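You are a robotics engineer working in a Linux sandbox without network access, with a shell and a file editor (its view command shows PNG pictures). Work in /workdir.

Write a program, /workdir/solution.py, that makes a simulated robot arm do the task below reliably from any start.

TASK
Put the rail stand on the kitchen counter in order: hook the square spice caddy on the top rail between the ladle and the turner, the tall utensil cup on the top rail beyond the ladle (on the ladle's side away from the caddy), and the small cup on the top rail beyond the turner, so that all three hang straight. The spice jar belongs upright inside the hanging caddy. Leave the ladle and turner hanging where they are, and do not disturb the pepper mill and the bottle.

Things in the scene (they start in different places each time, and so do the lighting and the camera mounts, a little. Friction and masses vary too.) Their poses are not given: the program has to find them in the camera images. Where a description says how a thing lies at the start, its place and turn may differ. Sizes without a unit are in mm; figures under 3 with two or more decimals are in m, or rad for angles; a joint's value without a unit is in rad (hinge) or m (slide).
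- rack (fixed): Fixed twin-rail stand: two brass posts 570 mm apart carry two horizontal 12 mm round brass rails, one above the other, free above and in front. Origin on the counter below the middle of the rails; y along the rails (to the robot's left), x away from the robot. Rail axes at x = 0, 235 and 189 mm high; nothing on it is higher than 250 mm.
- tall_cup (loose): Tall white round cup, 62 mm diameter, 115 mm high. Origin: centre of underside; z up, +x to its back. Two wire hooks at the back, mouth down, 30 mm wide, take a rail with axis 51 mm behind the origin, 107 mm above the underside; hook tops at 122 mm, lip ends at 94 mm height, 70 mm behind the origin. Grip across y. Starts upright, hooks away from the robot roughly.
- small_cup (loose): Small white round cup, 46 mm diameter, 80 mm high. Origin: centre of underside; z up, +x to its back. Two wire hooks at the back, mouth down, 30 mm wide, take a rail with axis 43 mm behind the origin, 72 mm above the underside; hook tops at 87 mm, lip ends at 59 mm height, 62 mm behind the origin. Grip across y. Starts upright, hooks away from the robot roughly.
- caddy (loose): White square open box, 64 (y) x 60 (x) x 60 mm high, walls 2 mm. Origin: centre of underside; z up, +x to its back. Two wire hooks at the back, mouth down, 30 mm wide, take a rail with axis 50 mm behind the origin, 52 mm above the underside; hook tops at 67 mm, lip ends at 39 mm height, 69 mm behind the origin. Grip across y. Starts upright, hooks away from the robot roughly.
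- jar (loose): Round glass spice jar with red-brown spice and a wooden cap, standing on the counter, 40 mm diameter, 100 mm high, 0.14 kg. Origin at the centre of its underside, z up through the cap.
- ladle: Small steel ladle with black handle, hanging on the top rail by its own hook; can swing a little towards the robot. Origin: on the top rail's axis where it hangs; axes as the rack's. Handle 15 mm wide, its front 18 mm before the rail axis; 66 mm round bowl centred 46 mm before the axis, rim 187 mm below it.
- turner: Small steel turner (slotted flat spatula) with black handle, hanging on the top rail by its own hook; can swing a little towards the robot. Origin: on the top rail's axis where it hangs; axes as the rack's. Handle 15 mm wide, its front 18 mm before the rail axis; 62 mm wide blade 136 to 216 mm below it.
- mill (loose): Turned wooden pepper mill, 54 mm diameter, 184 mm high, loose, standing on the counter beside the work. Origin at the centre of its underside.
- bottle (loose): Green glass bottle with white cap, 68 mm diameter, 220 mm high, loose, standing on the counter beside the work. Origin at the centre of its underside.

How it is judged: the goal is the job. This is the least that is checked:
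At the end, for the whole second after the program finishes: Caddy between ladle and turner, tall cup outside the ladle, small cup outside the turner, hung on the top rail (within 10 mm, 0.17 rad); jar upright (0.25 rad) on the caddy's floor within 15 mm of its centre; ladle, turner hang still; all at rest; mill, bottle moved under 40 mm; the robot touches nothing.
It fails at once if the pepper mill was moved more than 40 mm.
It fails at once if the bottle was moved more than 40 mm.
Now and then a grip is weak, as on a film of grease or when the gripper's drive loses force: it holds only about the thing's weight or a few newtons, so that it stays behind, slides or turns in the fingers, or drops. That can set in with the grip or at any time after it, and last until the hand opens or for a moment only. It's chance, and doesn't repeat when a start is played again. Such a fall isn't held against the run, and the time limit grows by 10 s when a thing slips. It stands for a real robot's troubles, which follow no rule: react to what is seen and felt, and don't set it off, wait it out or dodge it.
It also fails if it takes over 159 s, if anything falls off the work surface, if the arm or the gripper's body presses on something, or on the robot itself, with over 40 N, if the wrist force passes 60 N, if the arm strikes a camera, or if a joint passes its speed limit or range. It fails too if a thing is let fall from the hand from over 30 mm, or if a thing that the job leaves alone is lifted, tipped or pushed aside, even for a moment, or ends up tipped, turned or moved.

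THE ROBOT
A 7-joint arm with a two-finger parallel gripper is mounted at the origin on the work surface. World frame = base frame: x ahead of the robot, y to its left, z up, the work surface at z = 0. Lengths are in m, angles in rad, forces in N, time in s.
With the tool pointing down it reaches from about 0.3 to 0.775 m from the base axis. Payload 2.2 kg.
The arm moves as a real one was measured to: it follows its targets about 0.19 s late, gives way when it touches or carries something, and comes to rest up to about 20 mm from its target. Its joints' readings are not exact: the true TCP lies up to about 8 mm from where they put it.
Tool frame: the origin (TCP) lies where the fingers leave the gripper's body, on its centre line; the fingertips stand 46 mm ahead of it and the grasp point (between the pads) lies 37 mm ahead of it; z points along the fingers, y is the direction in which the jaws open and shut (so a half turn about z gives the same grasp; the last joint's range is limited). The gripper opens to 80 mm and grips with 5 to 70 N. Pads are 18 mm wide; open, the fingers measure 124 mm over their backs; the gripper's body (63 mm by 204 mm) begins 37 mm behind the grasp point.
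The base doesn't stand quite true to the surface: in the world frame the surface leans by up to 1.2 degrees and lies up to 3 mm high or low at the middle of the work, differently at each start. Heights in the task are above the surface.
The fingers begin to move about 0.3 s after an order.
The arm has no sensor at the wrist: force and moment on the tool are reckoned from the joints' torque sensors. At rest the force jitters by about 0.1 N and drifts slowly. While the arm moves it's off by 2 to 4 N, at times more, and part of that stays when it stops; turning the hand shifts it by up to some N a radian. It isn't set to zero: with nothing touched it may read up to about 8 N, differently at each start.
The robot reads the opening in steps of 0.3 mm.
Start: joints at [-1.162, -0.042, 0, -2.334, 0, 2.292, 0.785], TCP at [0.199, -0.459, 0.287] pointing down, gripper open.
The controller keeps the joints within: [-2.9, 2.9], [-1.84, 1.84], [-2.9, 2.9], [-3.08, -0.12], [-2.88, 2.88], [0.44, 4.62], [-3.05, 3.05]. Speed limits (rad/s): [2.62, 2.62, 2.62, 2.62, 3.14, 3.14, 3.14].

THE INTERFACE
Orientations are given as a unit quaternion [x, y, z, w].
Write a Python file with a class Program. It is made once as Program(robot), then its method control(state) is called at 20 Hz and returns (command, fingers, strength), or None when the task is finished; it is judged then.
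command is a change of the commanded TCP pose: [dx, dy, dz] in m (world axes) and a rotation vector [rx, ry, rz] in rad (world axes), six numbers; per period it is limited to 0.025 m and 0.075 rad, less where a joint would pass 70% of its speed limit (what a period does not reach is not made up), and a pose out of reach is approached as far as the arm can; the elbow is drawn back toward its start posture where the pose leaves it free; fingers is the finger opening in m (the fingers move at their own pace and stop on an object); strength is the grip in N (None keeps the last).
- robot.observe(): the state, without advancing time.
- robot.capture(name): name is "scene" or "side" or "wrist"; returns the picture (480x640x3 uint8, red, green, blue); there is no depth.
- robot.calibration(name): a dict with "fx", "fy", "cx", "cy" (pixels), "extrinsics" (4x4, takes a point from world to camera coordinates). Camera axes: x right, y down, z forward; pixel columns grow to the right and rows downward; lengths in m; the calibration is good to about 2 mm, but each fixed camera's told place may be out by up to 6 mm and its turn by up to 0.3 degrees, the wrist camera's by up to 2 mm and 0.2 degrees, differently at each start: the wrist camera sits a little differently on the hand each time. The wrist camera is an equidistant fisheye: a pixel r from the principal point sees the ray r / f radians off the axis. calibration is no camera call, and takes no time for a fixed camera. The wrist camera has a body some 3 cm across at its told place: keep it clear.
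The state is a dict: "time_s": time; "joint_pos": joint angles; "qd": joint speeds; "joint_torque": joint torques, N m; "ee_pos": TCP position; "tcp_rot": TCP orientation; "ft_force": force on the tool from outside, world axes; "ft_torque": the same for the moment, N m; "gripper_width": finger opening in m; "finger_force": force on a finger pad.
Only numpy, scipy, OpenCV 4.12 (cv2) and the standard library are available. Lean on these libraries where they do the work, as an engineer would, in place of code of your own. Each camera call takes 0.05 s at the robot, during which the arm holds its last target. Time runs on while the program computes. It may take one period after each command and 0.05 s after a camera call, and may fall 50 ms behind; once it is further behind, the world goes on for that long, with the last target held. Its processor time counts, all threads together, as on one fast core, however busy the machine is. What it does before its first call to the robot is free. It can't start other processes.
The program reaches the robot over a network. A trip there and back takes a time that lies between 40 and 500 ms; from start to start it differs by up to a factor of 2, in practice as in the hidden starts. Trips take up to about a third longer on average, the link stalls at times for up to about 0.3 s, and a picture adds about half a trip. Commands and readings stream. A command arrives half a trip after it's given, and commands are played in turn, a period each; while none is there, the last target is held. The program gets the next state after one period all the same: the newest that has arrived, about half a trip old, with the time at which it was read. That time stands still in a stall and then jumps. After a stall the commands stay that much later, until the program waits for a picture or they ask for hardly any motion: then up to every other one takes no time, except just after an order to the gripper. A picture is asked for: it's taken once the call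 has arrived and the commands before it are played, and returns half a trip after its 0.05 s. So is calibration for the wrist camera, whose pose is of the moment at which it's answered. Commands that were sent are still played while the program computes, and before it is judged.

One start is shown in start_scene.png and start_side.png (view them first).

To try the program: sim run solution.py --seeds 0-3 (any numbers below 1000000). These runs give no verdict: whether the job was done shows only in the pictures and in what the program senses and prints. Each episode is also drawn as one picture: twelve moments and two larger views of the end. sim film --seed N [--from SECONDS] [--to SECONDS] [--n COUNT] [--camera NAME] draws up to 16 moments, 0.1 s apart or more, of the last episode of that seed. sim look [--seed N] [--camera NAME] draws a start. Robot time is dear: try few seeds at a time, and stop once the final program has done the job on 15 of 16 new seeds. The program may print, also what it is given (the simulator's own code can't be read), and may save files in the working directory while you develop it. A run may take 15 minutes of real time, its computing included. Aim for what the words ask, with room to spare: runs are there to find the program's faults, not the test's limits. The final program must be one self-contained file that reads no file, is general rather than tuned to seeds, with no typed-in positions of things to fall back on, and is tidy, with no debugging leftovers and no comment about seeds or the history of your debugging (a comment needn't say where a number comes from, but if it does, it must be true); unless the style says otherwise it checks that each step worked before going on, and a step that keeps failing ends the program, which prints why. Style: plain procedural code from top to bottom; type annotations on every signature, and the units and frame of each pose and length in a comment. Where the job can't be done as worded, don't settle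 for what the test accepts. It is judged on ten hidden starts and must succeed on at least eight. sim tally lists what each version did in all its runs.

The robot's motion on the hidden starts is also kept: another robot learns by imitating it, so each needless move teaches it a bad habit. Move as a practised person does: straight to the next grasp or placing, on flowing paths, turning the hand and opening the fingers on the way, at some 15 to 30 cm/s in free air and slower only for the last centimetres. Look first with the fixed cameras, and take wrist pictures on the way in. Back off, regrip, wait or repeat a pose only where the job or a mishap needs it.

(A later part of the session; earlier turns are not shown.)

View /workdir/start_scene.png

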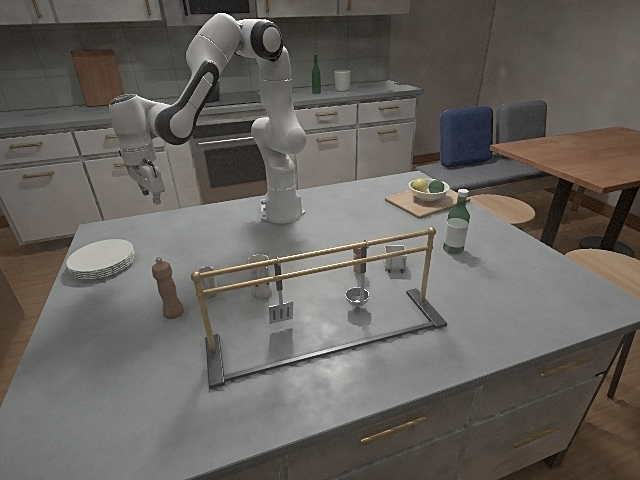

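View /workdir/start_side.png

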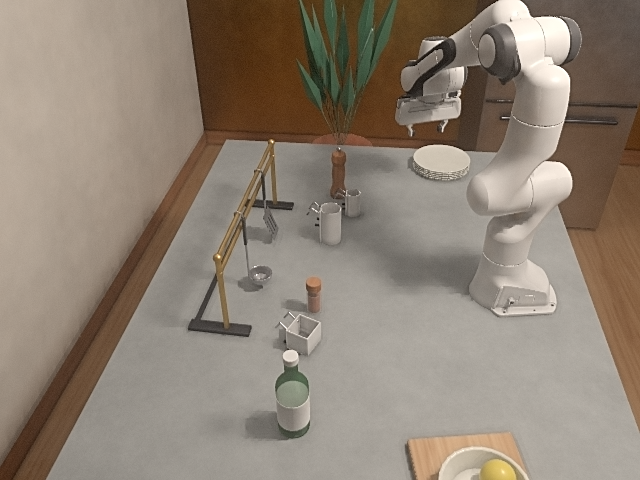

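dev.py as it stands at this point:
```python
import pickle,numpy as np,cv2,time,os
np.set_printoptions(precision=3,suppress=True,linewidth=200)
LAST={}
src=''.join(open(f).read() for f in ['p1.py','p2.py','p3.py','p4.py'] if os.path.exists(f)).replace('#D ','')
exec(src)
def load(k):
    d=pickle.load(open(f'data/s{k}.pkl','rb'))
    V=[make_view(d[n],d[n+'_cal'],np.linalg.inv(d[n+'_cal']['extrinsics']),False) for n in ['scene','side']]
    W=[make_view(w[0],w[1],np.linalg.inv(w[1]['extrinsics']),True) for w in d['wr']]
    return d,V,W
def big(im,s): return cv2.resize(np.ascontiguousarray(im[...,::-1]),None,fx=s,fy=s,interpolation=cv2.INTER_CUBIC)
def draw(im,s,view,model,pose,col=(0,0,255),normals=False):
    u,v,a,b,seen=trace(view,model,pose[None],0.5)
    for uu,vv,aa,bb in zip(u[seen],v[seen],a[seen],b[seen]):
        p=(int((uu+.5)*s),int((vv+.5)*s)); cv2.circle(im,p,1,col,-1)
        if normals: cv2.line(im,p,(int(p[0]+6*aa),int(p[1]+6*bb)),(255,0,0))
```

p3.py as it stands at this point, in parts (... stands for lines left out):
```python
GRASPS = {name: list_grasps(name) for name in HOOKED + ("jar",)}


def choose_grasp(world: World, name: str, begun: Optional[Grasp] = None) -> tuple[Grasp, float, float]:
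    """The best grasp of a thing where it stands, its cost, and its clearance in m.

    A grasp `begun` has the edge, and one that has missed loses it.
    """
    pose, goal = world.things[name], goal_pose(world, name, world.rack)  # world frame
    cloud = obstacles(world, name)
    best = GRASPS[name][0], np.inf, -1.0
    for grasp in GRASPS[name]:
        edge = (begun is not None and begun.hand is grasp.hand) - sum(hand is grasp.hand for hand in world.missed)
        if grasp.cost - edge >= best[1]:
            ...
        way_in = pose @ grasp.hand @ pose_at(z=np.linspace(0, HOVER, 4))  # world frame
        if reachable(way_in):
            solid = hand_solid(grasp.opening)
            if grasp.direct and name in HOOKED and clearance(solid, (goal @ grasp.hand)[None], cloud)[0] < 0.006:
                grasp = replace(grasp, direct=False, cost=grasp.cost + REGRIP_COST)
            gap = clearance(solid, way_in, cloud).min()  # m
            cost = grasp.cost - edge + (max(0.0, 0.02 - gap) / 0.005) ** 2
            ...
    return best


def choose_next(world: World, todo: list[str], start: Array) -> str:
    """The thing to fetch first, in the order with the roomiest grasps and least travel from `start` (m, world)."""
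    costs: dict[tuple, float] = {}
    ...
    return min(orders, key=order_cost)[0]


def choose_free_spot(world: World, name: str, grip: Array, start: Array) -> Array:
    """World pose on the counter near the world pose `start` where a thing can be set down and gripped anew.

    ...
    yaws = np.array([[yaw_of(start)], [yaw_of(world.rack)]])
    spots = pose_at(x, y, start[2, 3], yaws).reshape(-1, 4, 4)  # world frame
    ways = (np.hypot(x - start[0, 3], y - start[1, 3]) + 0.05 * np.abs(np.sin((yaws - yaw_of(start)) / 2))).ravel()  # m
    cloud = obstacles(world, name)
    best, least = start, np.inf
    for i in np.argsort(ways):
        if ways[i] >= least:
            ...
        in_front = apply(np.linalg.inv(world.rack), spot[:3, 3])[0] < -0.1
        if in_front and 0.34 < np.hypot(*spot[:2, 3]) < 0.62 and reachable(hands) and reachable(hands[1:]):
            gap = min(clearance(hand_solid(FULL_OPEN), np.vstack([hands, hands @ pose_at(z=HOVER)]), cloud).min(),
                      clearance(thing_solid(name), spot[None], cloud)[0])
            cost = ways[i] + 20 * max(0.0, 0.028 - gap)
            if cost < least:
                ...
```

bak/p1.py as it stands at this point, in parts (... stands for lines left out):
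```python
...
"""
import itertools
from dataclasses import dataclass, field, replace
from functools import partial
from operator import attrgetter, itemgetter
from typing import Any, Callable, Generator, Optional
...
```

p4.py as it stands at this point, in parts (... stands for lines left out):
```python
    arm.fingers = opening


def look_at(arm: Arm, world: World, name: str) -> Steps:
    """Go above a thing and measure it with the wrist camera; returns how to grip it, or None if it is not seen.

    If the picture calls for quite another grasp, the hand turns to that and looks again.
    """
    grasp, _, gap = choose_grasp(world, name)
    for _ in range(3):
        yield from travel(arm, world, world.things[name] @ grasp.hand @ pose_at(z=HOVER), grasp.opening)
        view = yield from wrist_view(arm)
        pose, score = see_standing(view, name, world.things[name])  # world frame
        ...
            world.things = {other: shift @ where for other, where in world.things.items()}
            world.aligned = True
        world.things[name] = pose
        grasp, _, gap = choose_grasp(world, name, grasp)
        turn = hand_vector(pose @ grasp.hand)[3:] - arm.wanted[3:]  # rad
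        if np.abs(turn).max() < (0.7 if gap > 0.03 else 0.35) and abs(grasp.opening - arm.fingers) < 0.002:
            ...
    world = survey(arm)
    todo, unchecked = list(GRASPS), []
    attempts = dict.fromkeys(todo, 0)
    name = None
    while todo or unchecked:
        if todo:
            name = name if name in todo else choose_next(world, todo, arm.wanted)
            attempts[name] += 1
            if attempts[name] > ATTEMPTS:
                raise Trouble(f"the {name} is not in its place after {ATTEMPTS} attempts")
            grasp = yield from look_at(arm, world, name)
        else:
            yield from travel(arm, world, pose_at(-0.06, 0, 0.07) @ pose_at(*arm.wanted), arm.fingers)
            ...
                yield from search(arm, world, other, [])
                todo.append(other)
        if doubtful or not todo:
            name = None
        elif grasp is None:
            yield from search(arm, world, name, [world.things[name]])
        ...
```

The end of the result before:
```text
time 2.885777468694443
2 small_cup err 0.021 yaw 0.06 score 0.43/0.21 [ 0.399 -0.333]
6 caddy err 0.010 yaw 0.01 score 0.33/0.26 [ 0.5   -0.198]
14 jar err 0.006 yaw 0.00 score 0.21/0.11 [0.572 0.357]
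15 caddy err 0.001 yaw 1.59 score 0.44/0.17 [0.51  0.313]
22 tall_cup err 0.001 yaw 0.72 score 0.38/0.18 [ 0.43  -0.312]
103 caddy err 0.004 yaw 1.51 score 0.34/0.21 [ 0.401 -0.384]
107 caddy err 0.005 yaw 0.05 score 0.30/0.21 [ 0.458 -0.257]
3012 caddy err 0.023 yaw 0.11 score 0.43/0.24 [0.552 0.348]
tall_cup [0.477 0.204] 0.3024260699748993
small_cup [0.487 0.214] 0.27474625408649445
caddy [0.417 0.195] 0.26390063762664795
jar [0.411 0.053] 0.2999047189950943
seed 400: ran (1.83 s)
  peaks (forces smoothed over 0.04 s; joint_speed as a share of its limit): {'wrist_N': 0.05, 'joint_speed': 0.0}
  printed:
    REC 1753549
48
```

```bash
cd /workdir && export OMP_NUM_THREADS=1 OPENBLAS_NUM_THREADS=1 && python3 - <<'E'
def sub(f,*pairs):
    s=open(f).read()
    for a,b in pairs:
        assert s.count(a)>=1,(f,a)
        s=s.replace(a,b)
    open(f,'w').write(s)
s=open('p3.py').read()
a=s.index('def choose_next');b=s.index('def choose_free_spot')
s=s[:a]+'''def choose_next(world: World, todo: list[str], start: Array) -> tuple[str, bool]:
    """The thing to fetch first, in the order with the roomiest grasps and least travel from `start` (m, world).

    Also returns whether it is only to be moved aside, because it would be boxed in when its turn comes.
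    """
    @cache
    def cost(name: str, placed: frozenset, aside: bool) -> float:
        moved = {other: goal_pose(world, other, world.rack) for other in placed}  # world frame
        return choose_grasp(replace(world, things={**world.things, **moved}), name, aside)[1]

    plans = []
    for order in itertools.permutations(todo):
        if "jar" in order and "caddy" in order[order.index("jar"):]:
            continue
        total, at, first = 0.0, start, (order[0], False)
        for i, name in enumerate(order):
            least, when = cost(name, frozenset(order[:i]), False), None
            if least > REGRIP_COST + 1:
                asides = [(cost(name, frozenset(order[:k]), True) + 1, k) for k in range(i)]
                least, when = min([(least, None)] + asides, key=itemgetter(0))
            first = (name, True) if when == 0 else first
            total += least + np.linalg.norm(world.things[name][:2, 3] - at[:2])
            at = goal_pose(world, name, world.rack)[:3, 3]  # m, world
        plans.append((total, first))
    return min(plans)[1]


'''+s[b:]
open('p3.py','w').write(s)
sub('p1.py',('from functools import partial','from functools import cache, partial'))
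sub('p3.py',
('def choose_grasp(world: World, name: str, begun','def choose_grasp(world: World, name: str, aside: bool, begun'),
('''    A grasp `begun` has the edge, and one that has missed loses it.''','''    With `aside` it is not to go to its place yet. A grasp `begun` has the edge, and one that has missed loses it.'''),
('''            if grasp.direct and name in HOOKED and clearance(solid, (goal @ grasp.hand)[None], cloud)[0] < 0.006:
''','''            blocked = name in HOOKED and clearance(solid, (goal @ grasp.hand)[None], cloud)[0] < 0.006
            if grasp.direct and (aside or blocked):
'''),
('''    cloud = obstacles(world, name)
    best, least = start, np.inf
''','''    # Leave room for what is still to hang on the rail, and for the hand round the other things.
    others = [other for other in GRASPS if other != name]
    cloud = np.vstack([obstacles(world, name)]
                      + [thing_cloud(other, goal_pose(world, other, world.rack)) for other in others])
    later = np.array([world.things[other] @ GRASPS[other][0].hand for other in others])  # world frame
    best, least = start, np.inf
'''),
('''                      clearance(thing_solid(name), spot[None], cloud)[0])''','''                      clearance(thing_solid(name), spot[None], cloud)[0],
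                      clearance(hand_solid(FULL_OPEN), later, thing_cloud(name, spot)).min())  # m'''))
sub('p4.py',
('def look_at(arm: Arm, world: World, name: str)','def look_at(arm: Arm, world: World, name: str, aside: bool)'),
('''    grasp, _, gap = choose_grasp(world, name)
    for _ in range(3):
''','''    grasp, _, gap = choose_grasp(world, name, aside)
    for _ in range(3):
        if gap < 0:
            break
'''),
('choose_grasp(world, name, grasp)','choose_grasp(world, name, aside, grasp)'),
('''    name = None
    while todo''','''    name, aside = None, False
    while todo'''),
('''            name = name if name in todo else choose_next(world, todo, arm.wanted)
''','''            if aside or name not in todo:
                name, aside = choose_next(world, todo, arm.wanted)
'''),
('look_at(arm, world, name)','look_at(arm, world, name, aside)'))
E
cat > ev2.py <<'E'
from dev import *
import glob
res=pickle.load(open('res2.pkl','rb'));ims=[]
for f in sorted(glob.glob('snap/s*.pkl')):
    k=int(f[6:-4]);D=pickle.load(open(f,'rb'))
    class Rb:
        def calibration(s,n): return D[n][1]
        def capture(s,n): return D[n][0]
    class A: robot=Rb()
    try: w=survey(A)
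    except Trouble as e: print(k,e);continue
    res[k]=(w.rack,w.ladle_y,w.turner_y,w.things)
    for n in w.things:
        s,s2=LAST[n][:2]
        if s-s2<.1 or s<.25: print(k,n,'%.2f/%.2f'%(s,s2),w.things[n][:2,3])
        if abs(yaw_of(w.things[n]))>1.15: print(k,n,'yaw',yaw_of(w.things[n]))
    v=fixed_view(A,'side');im=big(D['side'][0],2)
    for (n,p),c in zip(sorted(w.things.items()),[(0,0,255),(255,0,0),(0,255,255),(0,255,0),(255,0,255),(0,0,255)]): draw(im,2,v,np.vstack([whole_model(n)]+([hook_model(n)] if n in HOOKED else [])),p,c)
    draw(im,2,v,BOWL,w.rack@pose_at(y=w.ladle_y,z=TOP_RAIL),(0,255,0))
    im=im[260:880,460:780].copy();cv2.putText(im,str(k),(5,20),0,.7,(0,255,255),2);ims.append(im)
pickle.dump(res,open('res3.pkl','wb'))
for j in range(0,len(ims),18):
    I=ims[j:j+18];I+=[I[0]*0]*(18-len(I));cv2.imwrite(f'g{j//18}.png',np.vstack([np.hstack(I[6*r:6*r+6]) for r in range(3)]))
E
python3 ev2.py
```

```text
404 jar 0.24/0.14 [ 0.512 -0.202]
412 jar 0.24/0.09 [0.428 0.034]
429 jar 0.23/0.00 [ 0.534 -0.172]
439 jar 0.21/0.00 [ 0.467 -0.046]
447 tall_cup yaw -1.4399999999999997
```

View /workdir/g0.png

View /workdir/g1.png

View /workdir/g2.png

```bash
cd /workdir && export OMP_NUM_THREADS=1 OPENBLAS_NUM_THREADS=1 && cat > dry.py <<'E'
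# geometry-only dry run of the job on saved layouts: perfect arm, perfect vision
import dev,sys,io,contextlib
from dev import *
res=pickle.load(open('res3.pkl','rb'))
def run(k,lay):
    rack,ly,ty,P=lay;w=World(rack,ly,ty,dict(P),[rack,rack]);N=[];G={'held':None,'t':0}
    here=np.array([.199,-.459,.287,np.arctan2(-.459,.199)+0.0,0,0]);here[3]=-1.162
    st=lambda v,wd:dict(time_s=G['t'],ee_pos=v[:3].copy(),tcp_rot=Rotation.from_matrix((pose_at(*v)@TOOL_IN_HAND)[:3,:3]).as_quat(),ft_force=np.zeros(3),gripper_width=wd,finger_force=40.)
    arm=Arm(None,st(here,.08),here,here,[here]*5,np.zeros(6),np.eye(4),{})
    def wv(arm):
        yield from hold(arm,8)
    dev.survey=lambda a:w;dev.wrist_view=wv;dev.SHOW=lambda *a:None;dev.DIFF=lambda *a:0;dev.cover=lambda *a:None;dev.temper=lambda v,p,*a:p
    dev.see_standing=dev.see_held=dev.see_hung=lambda v,n,g:(g,1.);dev.see_rail=lambda v,r,y:(r,1.);dev.in_place=lambda a,w,n:n
    def dl(arm,world,name,g):
        G['n'],G['g']=name,g;v=hand_vector(g.hand)
        if g.cost>0: N.append(f"{name[:5]}[y{v[3]:.1f} l{v[4]:.2f} w{g.width*1000:.0f}{'' if g.direct else ' ASIDE'}]")
        return (yield from deliver(arm,world,name,g))
    dev.deliver=dl
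    m={};room=9;t0=time.process_time();err=''
    try:
      with contextlib.redirect_stdout(io.StringIO()):
        for c in dev.job(arm):
            G['t']+=.05;v=arm.wanted;H=pose_at(*v)[None]
            arm.state=st(v,arm.fingers or G['g'].width);arm.droop*=0
            if round(G['t']*20)%2: continue
            room=min(room,arm_room(H)[0])
            C={'rack':rack_cloud(w),**{n:thing_cloud(n,p) for n,p in w.things.items() if n!=G.get('n') and not(G.get('n')=='jar' and n=='caddy' and v[2]>.28)}}
            for n,cl in C.items():
                g=clearance(hand_solid(arm.state['gripper_width']),H,cl)[0]
                if arm.fingers==0 and (n!='rack' or v[2]<.25 and G['n']!='small_cup' and G['n']!='caddy' or v[2]<.2): g=min(g,clearance(thing_solid(G['n']),H@np.linalg.inv(G['g'].hand),cl)[0])
                if g<m.get(n,(1,))[0]: m[n]=(g,G['t'],G.get('n'))
    except Trouble as e: err='STOP '+str(e)
    bad={n:(round(g*1000),round(t,1),o) for n,(g,t,o) in m.items() if g<(.016 if n in PROFILE else .008)}
    if bad or err or any('ASIDE' in x for x in N) or room<0 or ALL: print(k,'T%.0f cpu%.1f room%.2f'%(G['t'],time.process_time()-t0,room),' '.join(N),bad,err,flush=True)
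ALL=len(sys.argv)>1
if __name__=='__main__':
  for k in (map(int,sys.argv[1:]) if ALL else res): run(k,res[k])
E
python3 dry.py
```

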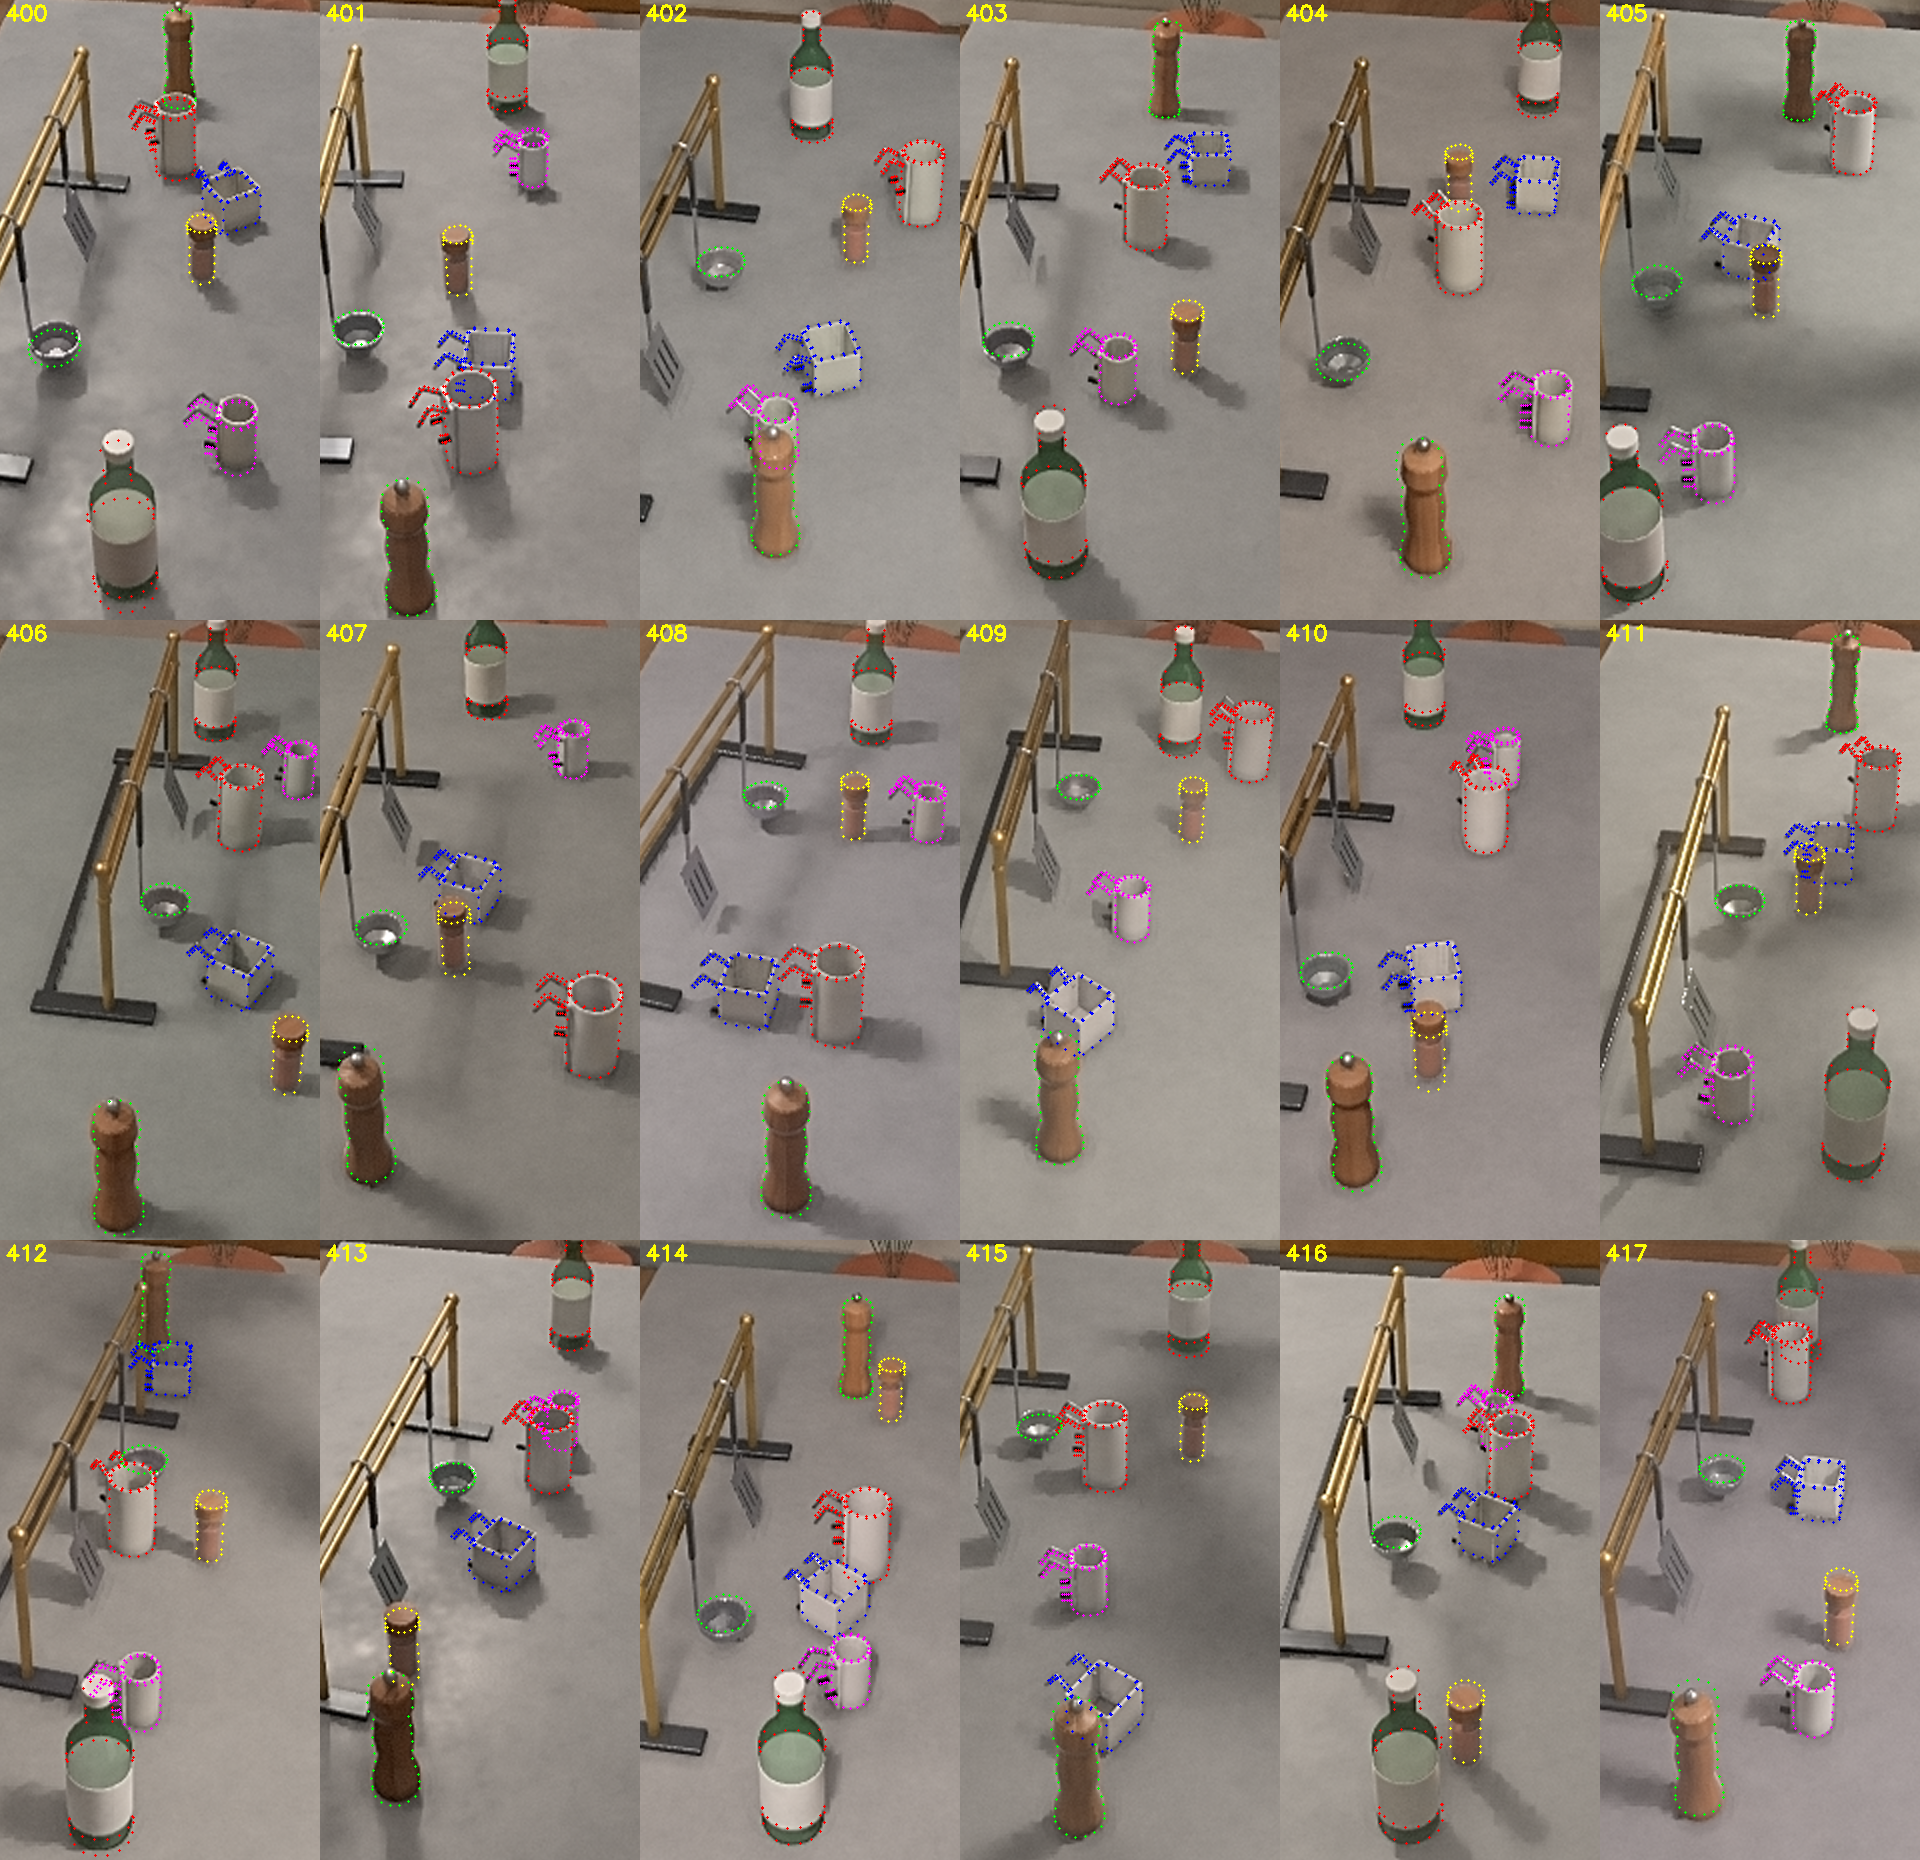

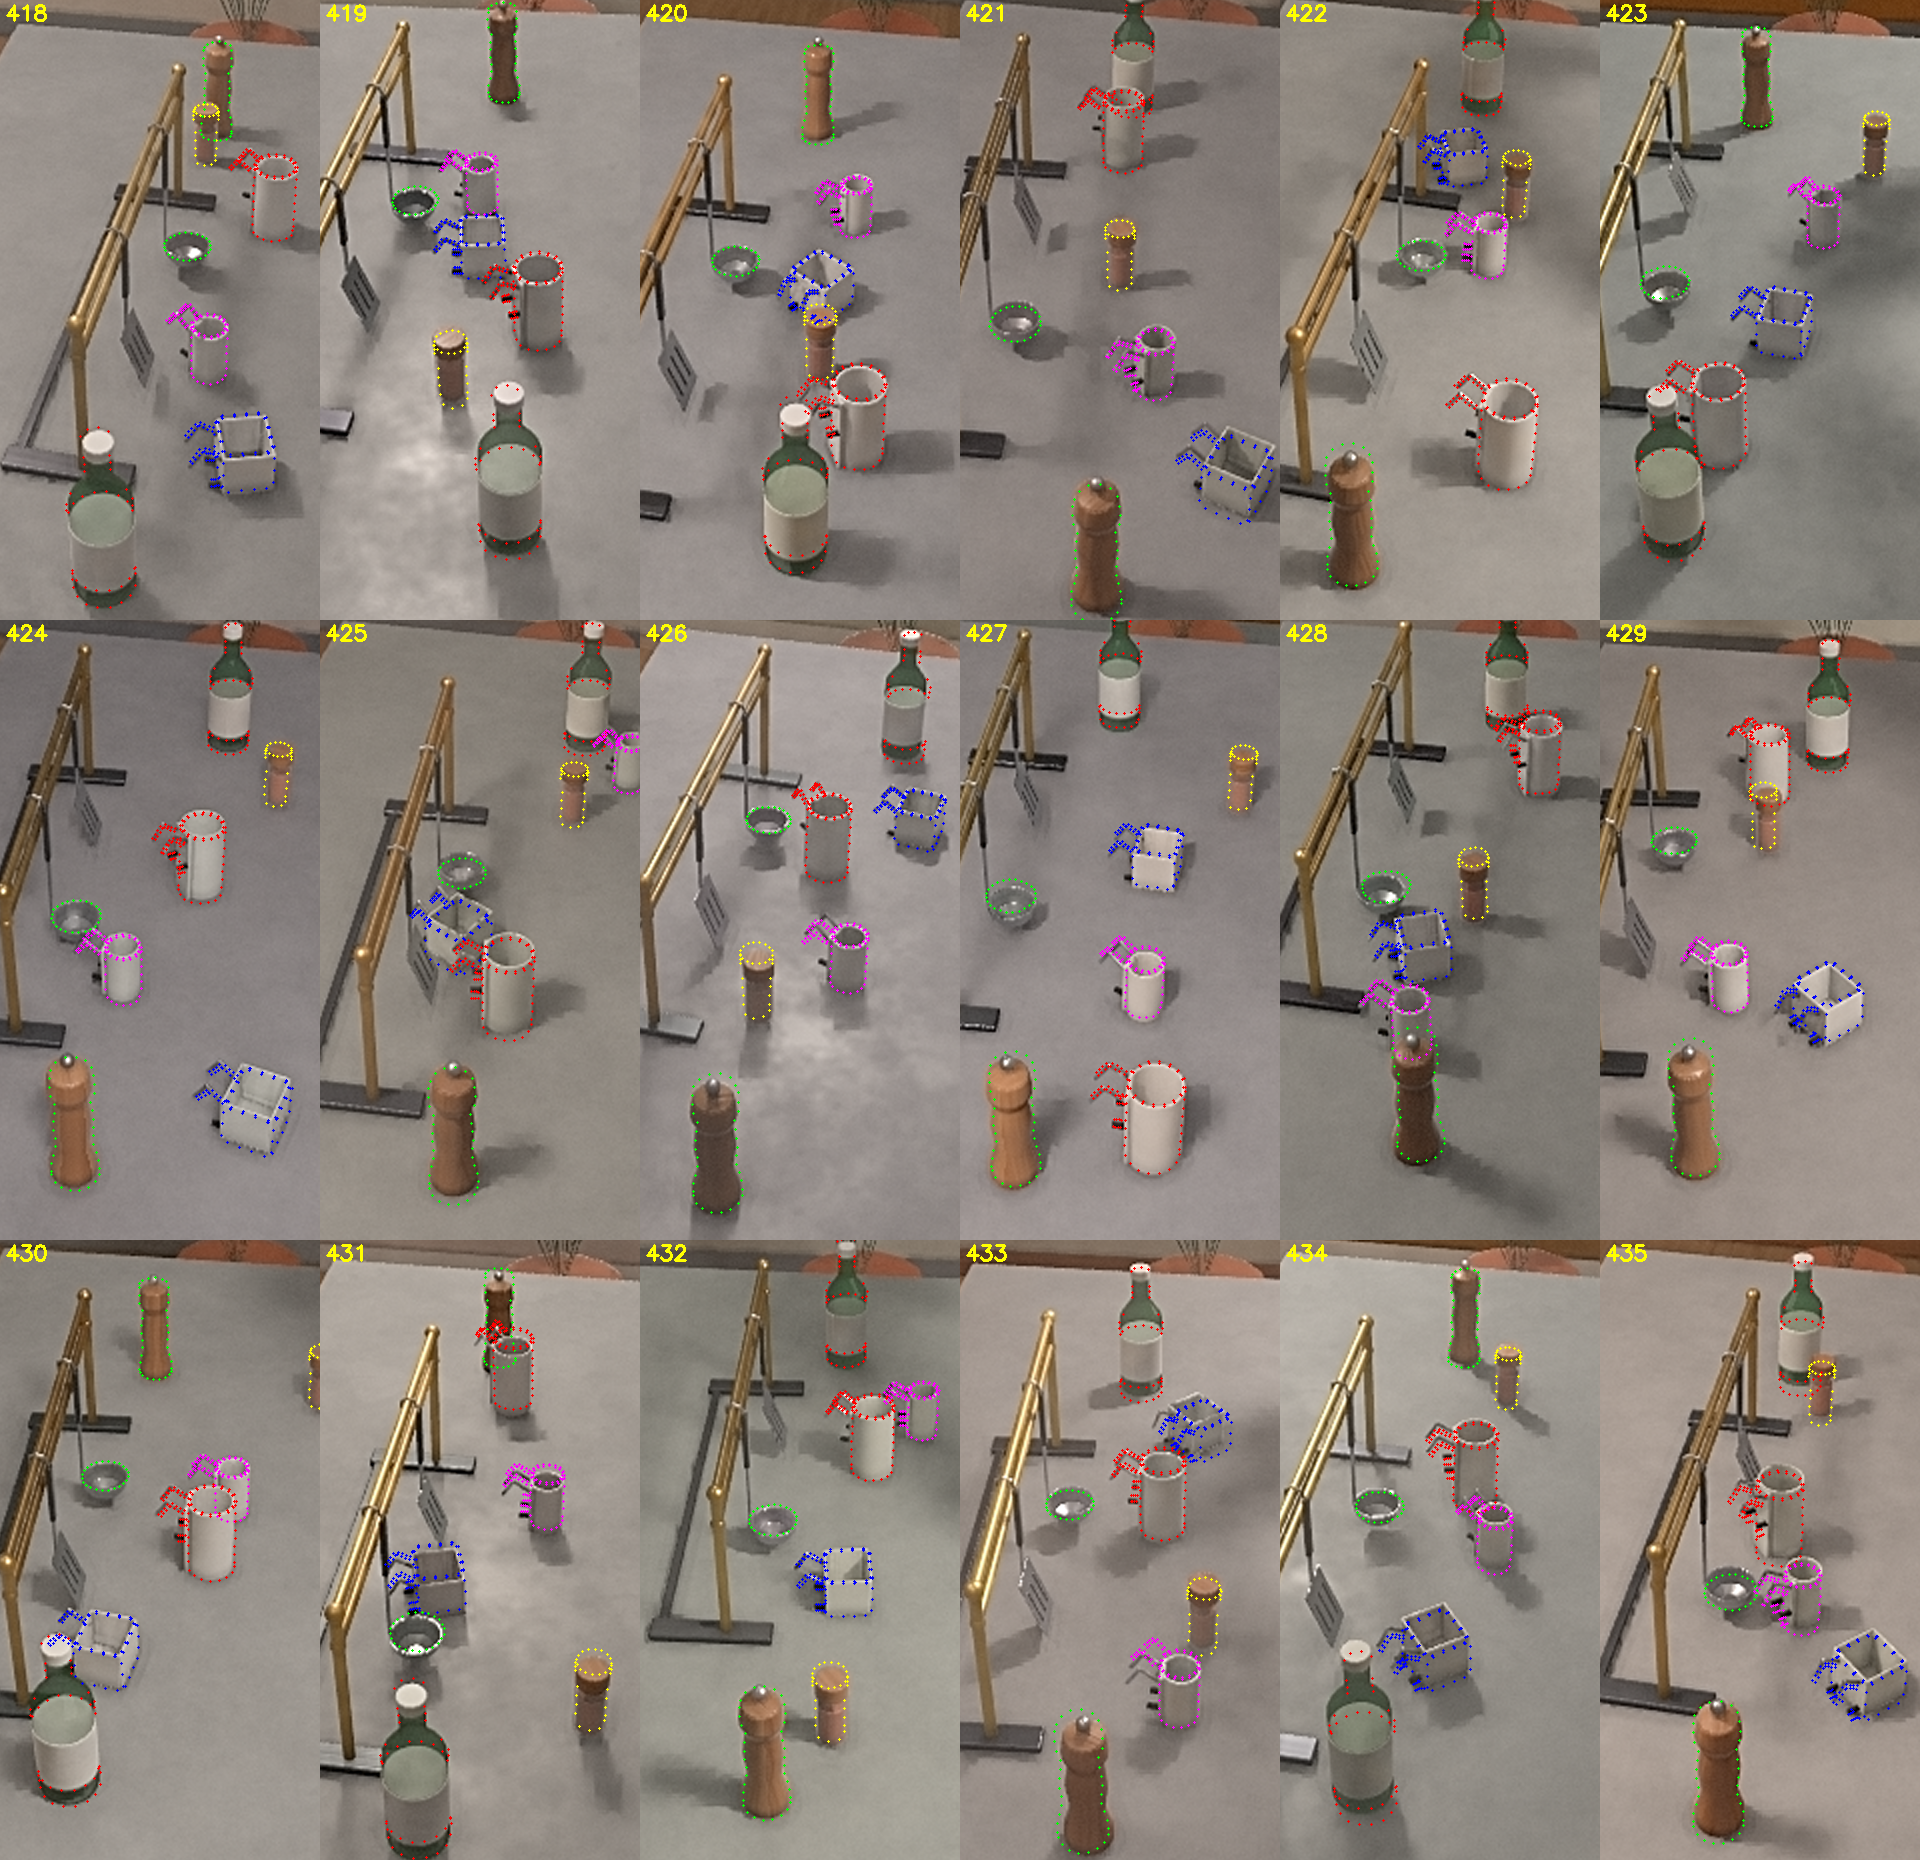

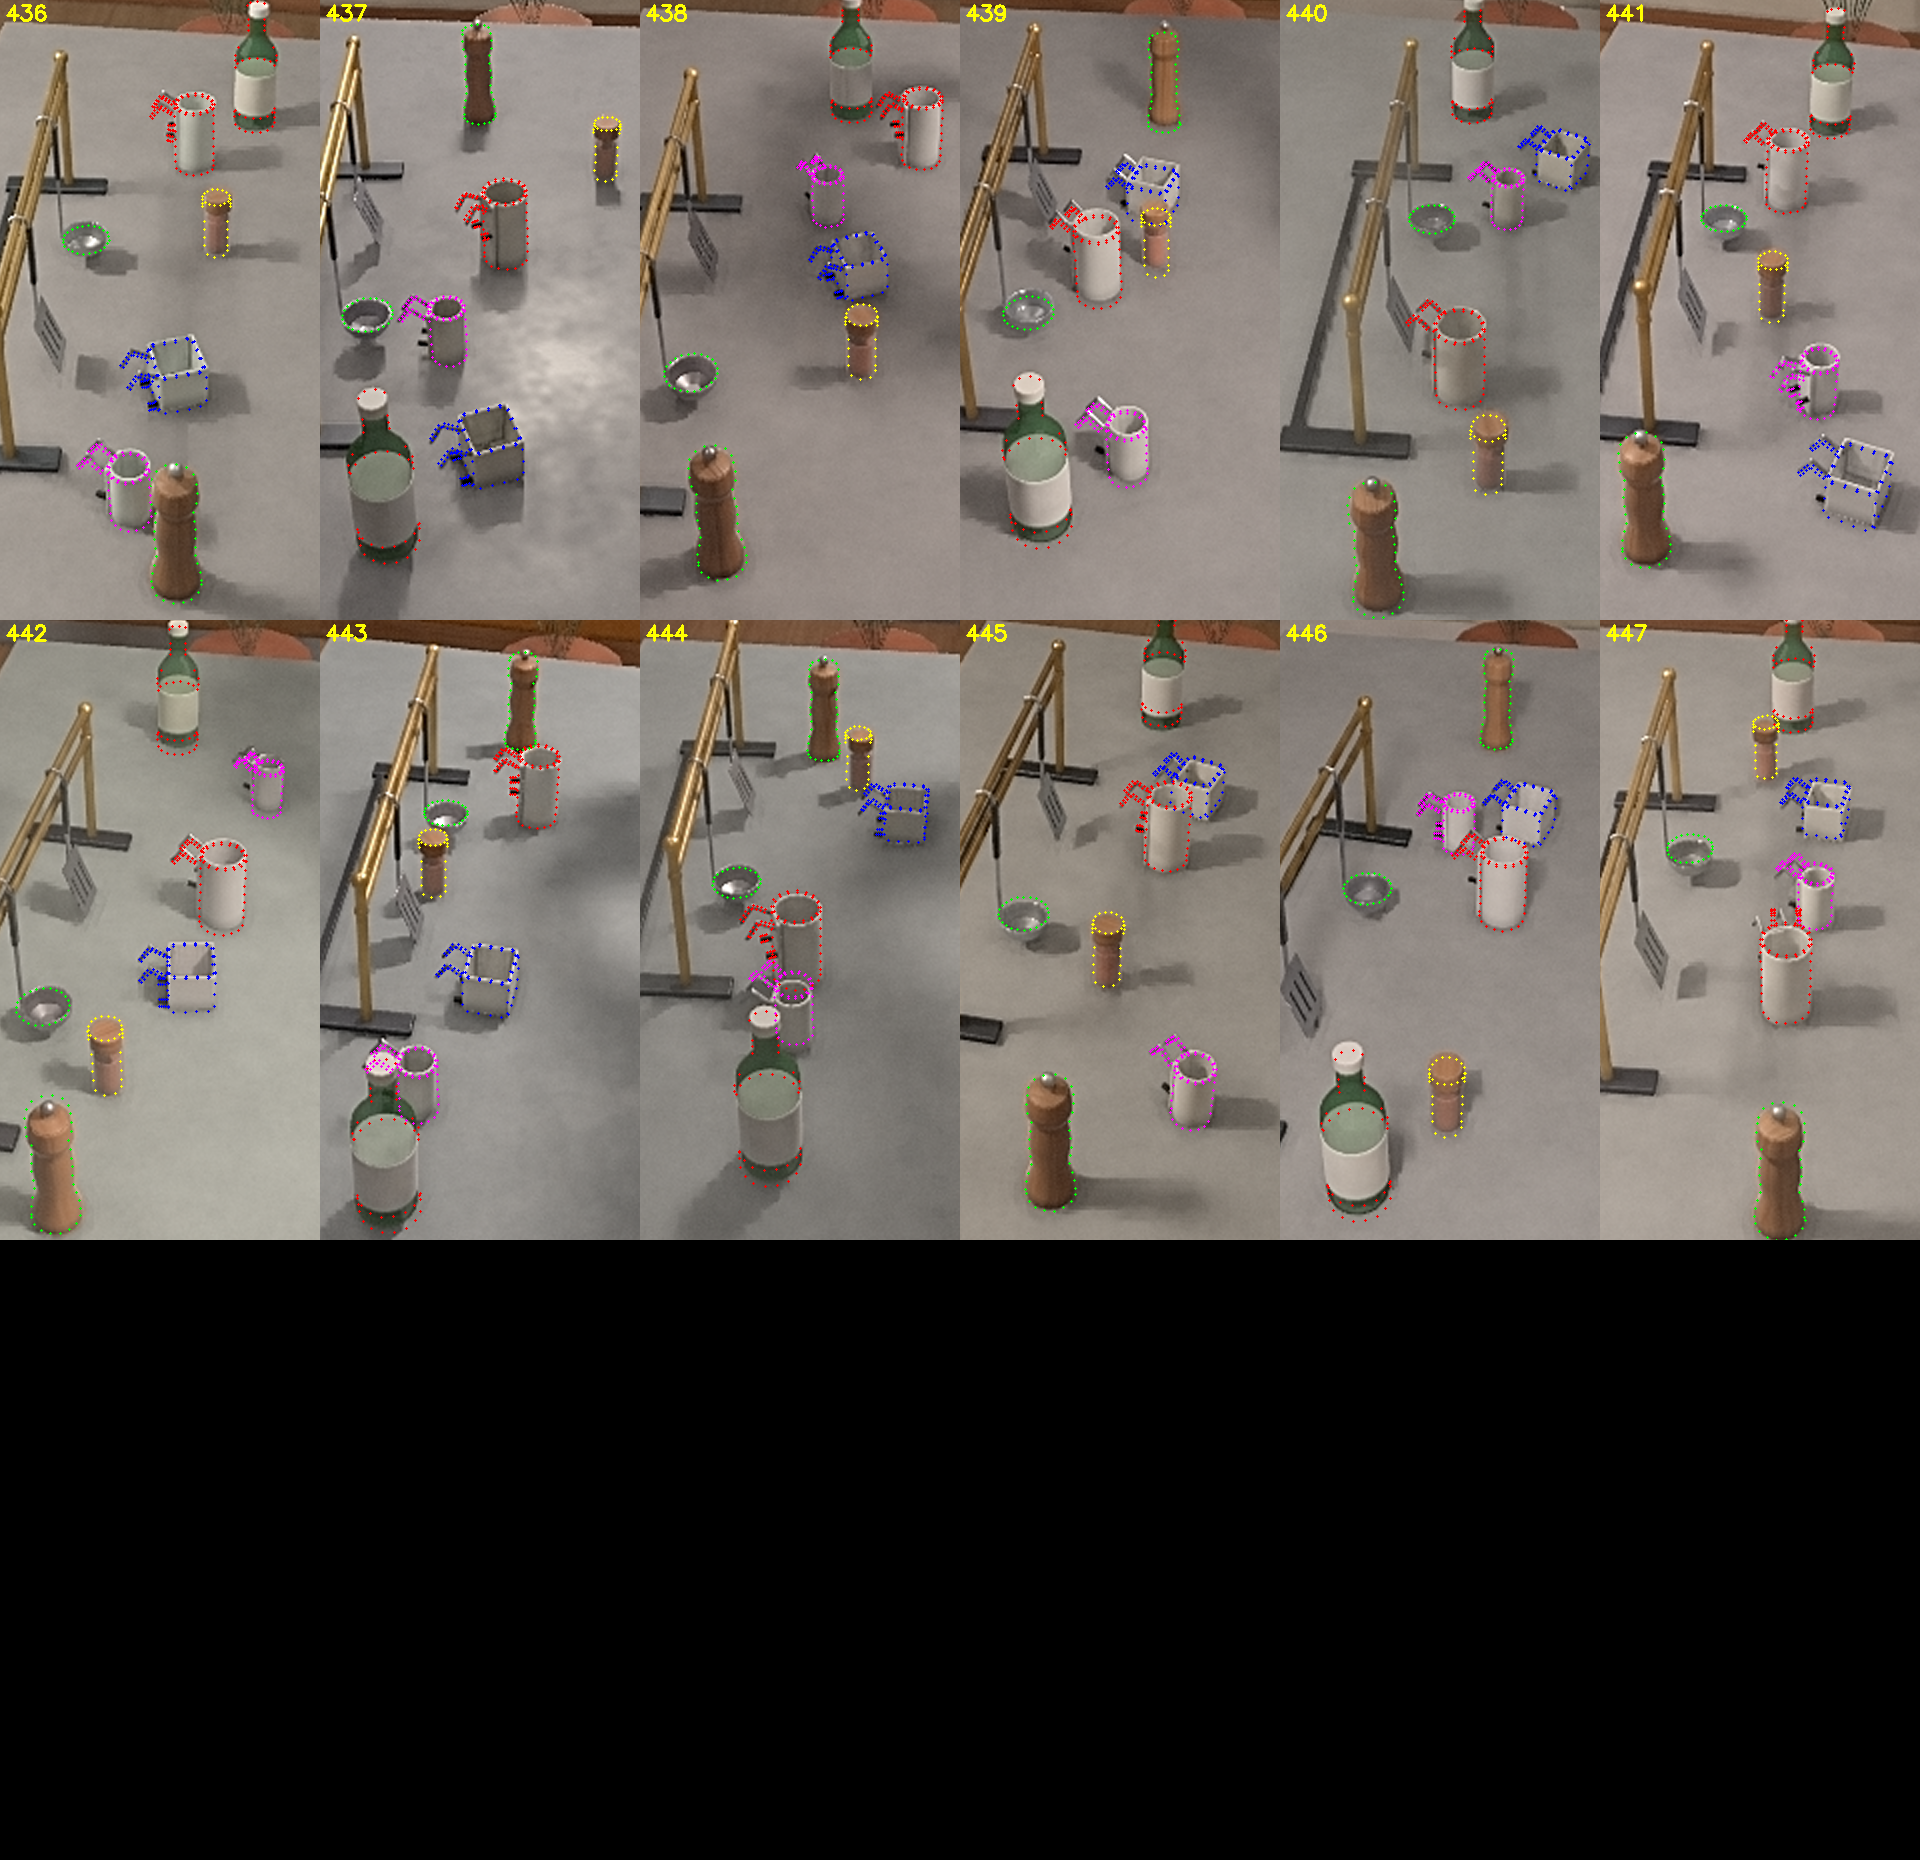

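```text
0 T31 cpu2.0 room0.30  {'rack': (8, 14.8, 'small_cup')} 
1 T38 cpu3.9 room0.36 small[y1.6 l0.00 w3 ASIDE] {'rack': (8, 36.2, 'small_cup')} 
2 T31 cpu2.1 room0.14 caddy[y0.0 l0.00 w3] tall_[y6.3 l-0.25 w62] {'rack': (8, 7.4, 'small_cup')} 
3 T30 cpu2.3 room0.35 caddy[y0.0 l0.00 w3] {'rack': (8, 21.0, 'small_cup')} 
4 T31 cpu2.0 room0.06 tall_[y0.4 l-0.25 w62] caddy[y6.3 l-0.25 w64] {'rack': (8, 8.1, 'small_cup')} 
6 T30 cpu2.2 room0.34 small[y0.4 l0.00 w46] {'rack': (7, 7.4, 'small_cup'), 'mill': (11, 4.3, 'small_cup')} 
8 T31 cpu2.2 room0.32  {'rack': (8, 14.1, 'small_cup')} 
9 T31 cpu1.9 room0.27  {'rack': (8, 29.3, 'small_cup')} 
10 T32 cpu2.1 room0.38  {'rack': (8, 7.4, 'small_cup')} 
11 T32 cpu2.1 room0.38  {'rack': (8, 23.0, 'small_cup')} 
12 T31 cpu2.2 room0.27  {'rack': (8, 7.7, 'small_cup')} 
13 T31 cpu2.1 room0.33 caddy[y0.0 l0.00 w3] {'rack': (8, 29.5, 'small_cup')} 
14 T32 cpu2.4 room0.26 jar[y-0.8 l0.00 w40] {'rack': (8, 15.1, 'small_cup')} 
17 T32 cpu2.4 room0.01 small[y5.9 l-0.25 w46] tall_[y6.3 l-0.25 w62] {'rack': (6, 4.2, 'small_cup')} 
18 T32 cpu1.4 room0.34 caddy[y0.0 l0.00 w3] {'rack': (8, 30.7, 'small_cup')} 
19 T29 cpu1.2 room0.37  {'rack': (8, 7.0, 'small_cup')} 
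20 T31 cpu1.8 room0.32 jar[y-0.8 l0.00 w40] {'rack': (8, 7.3, 'small_cup')} 
21 T32 cpu1.3 room0.41  {'rack': (8, 14.6, 'small_cup')} 
22 T31 cpu1.3 room0.03 jar[y5.5 l-0.25 w40] {'rack': (8, 29.9, 'small_cup')} 
23 T30 cpu1.3 room0.36  {'rack': (8, 28.6, 'small_cup')} 
100 T32 cpu1.2 room0.02 caddy[y6.3 l-0.25 w64] {'rack': (8, 15.6, 'small_cup')} 
101 T34 cpu2.1 room0.01 jar[y5.9 l-0.25 w40 ASIDE] {'rack': (8, 14.2, 'small_cup')} 
102 T33 cpu1.5 room0.25 jar[y1.2 l-0.25 w40] {'rack': (8, 8.3, 'small_cup')} 
103 T31 cpu1.2 room0.12 tall_[y6.3 l-0.25 w62] {'rack': (8, 15.3, 'small_cup')} 
104 T32 cpu1.2 room0.36  {'rack': (8, 30.6, 'small_cup')} 
105 T32 cpu1.5 room0.23  {'rack': (8, 30.4, 'small_cup')} 
106 T31 cpu1.8 room0.12 small[y0.4 l-0.25 w46] caddy[y0.0 l0.00 w3] {'mill': (13, 18.2, 'caddy')} 
107 T29 cpu1.4 room0.42  {'rack': (8, 20.9, 'small_cup')} 
3000 T40 cpu1.7 room0.27 tall_[y-0.4 l0.00 w62] caddy[y3.1 l0.00 w64 ASIDE] jar[y-0.4 l0.00 w40] {'rack': (8, 16.2, 'small_cup')} 
3012 T30 cpu1.5 room0.05 small[y0.4 l-0.25 w46] caddy[y0.0 l0.00 w3] jar[y6.3 l-0.25 w40] {'mill': (10, 16.9, 'caddy')} 
3015 T40 cpu2.2 room0.32 jar[y3.1 l0.00 w40 ASIDE] small[y0.4 l0.00 w46] {'rack': (8, 16.8, 'small_cup'), 'bottle': (13, 12.3, 'small_cup')} 
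400 T32 cpu1.1 room0.34  {'rack': (8, 16.1, 'small_cup')} 
401 T29 cpu1.1 room0.13 jar[y6.3 l-0.25 w40] {'rack': (8, 7.0, 'small_cup')} 
403 T31 cpu1.1 room0.37  {'rack': (8, 22.4, 'small_cup')} 
404 T31 cpu1.2 room0.30 caddy[y0.0 l0.00 w3] {'rack': (8, 22.1, 'small_cup')} 
405 T31 cpu1.1 room0.38 caddy[y0.0 l0.00 w3] {'rack': (8, 15.8, 'small_cup')} 
406 T30 cpu1.2 room0.05 tall_[y0.4 l-0.25 w62] {'rack': (8, 6.3, 'small_cup')} 
407 T29 cpu1.0 room0.41 caddy[y0.0 l0.00 w3] {'rack': (8, 7.1, 'small_cup')} 
408 T32 cpu1.2 room0.32  {'rack': (8, 7.5, 'small_cup')} 
409 T29 cpu1.0 room0.40  {'rack': (8, 13.7, 'small_cup')} 
410 T30 cpu1.1 room0.41  {'rack': (8, 7.2, 'small_cup')} 
411 T36 cpu1.6 room0.04 caddy[y4.7 l0.00 w3 ASIDE] small[y6.3 l-0.25 w46] {} 
412 T43 cpu2.9 room0.07 tall_[y-2.7 l0.25 w62 ASIDE] caddy[y0.0 l-0.30 w3] jar[y2.4 l0.00 w40] {'rack': (8, 41.8, 'small_cup')} 
413 T34 cpu1.8 room0.07 tall_[y6.3 l-0.25 w62] jar[y3.1 l0.00 w40] {'rack': (8, 33.1, 'small_cup')} 
414 T32 cpu1.2 room0.14 jar[y6.3 l-0.25 w40] {'rack': (8, 22.4, 'small_cup')} 
415 T31 cpu1.2 room0.33  {'rack': (8, 14.4, 'small_cup'), 'mill': (13, 17.2, 'caddy')} 
416 T31 cpu1.4 room0.14 jar[y0.4 l-0.25 w40] {'rack': (8, 29.2, 'small_cup')} 
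418 T31 cpu2.1 room0.33 jar[y1.2 l0.00 w40] {'rack': (8, 13.4, 'small_cup')} 
419 T30 cpu1.5 room0.40  {'rack': (8, 7.8, 'small_cup')} 
420 T32 cpu1.2 room0.36  {'rack': (8, 23.6, 'small_cup')} 
421 T31 cpu1.1 room0.31 jar[y-0.4 l0.00 w40] {'rack': (8, 30.1, 'small_cup')} 
422 T32 cpu1.8 room0.33 caddy[y0.0 l0.00 w3] {'rack': (8, 23.5, 'small_cup')} 
423 T31 cpu1.1 room0.25 tall_[y0.4 l-0.25 w62] {'rack': (8, 14.6, 'small_cup')} 
424 T33 cpu1.5 room0.09  {'rack': (8, 17.1, 'small_cup')} 
425 T8 cpu0.6 room0.31  {'rack': (8, 8.0, 'small_cup')} STOP there is no room to grip the caddy
426 T29 cpu1.3 room0.29  {'rack': (8, 27.9, 'small_cup')} 
427 T32 cpu1.2 room0.31  {'rack': (8, 22.8, 'small_cup')} 
428 T32 cpu1.5 room0.27  {'rack': (8, 31.1, 'small_cup')} 
429 T30 cpu1.1 room0.27 tall_[y5.9 l-0.25 w62] jar[y-0.8 l0.00 w40] {'rack': (8, 13.4, 'small_cup')} 
431 T41 cpu2.1 room0.04 caddy[y3.1 l0.30 w3 ASIDE] caddy[y6.3 l-0.25 w64] {'jar': (8, 16.4, 'caddy')} 
432 T31 cpu1.2 room0.28 jar[y0.4 l0.00 w40] {'rack': (8, 29.7, 'small_cup')} 
434 T31 cpu1.1 room0.33  {'rack': (8, 7.8, 'small_cup')} 
435 T34 cpu2.0 room0.06 tall_[y5.9 l-0.25 w62] small[y-0.4 l0.00 w46] jar[y1.6 l0.00 w40] {'rack': (7, 15.1, 'small_cup')} 
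436 T30 cpu1.1 room0.40  {'rack': (8, 14.8, 'small_cup')} 
438 T32 cpu1.2 room0.28  {'rack': (8, 30.2, 'small_cup')} 
439 T30 cpu1.5 room0.42 small[y0.4 l0.00 w46] {'rack': (6, 15.5, 'small_cup')} 
440 T36 cpu1.9 room0.26 small[y0.0 l0.00 w46 ASIDE] {'rack': (8, 26.7, 'small_cup')} 
441 T36 cpu2.2 room0.09 jar[y2.0 l0.25 w40 ASIDE] {} 
442 T29 cpu1.4 room0.31  {'rack': (8, 6.8, 'small_cup')} 
443 T38 cpu2.8 room0.06 jar[y3.1 l0.25 w40 ASIDE] small[y0.0 l0.00 w3] jar[y6.3 l-0.25 w40] {} 
444 T30 cpu1.5 room0.30 jar[y-0.4 l0.00 w40] {'rack': (8, 21.7, 'small_cup')} 
445 T32 cpu1.3 room0.41 jar[y-0.4 l0.00 w40] {'rack': (8, 16.0, 'small_cup')} 
446 T30 cpu1.2 room0.27  {'rack': (8, 21.9, 'small_cup')} 
447 T32 cpu1.3 room0.33  {'rack': (8, 30.5, 'small_cup')}
```

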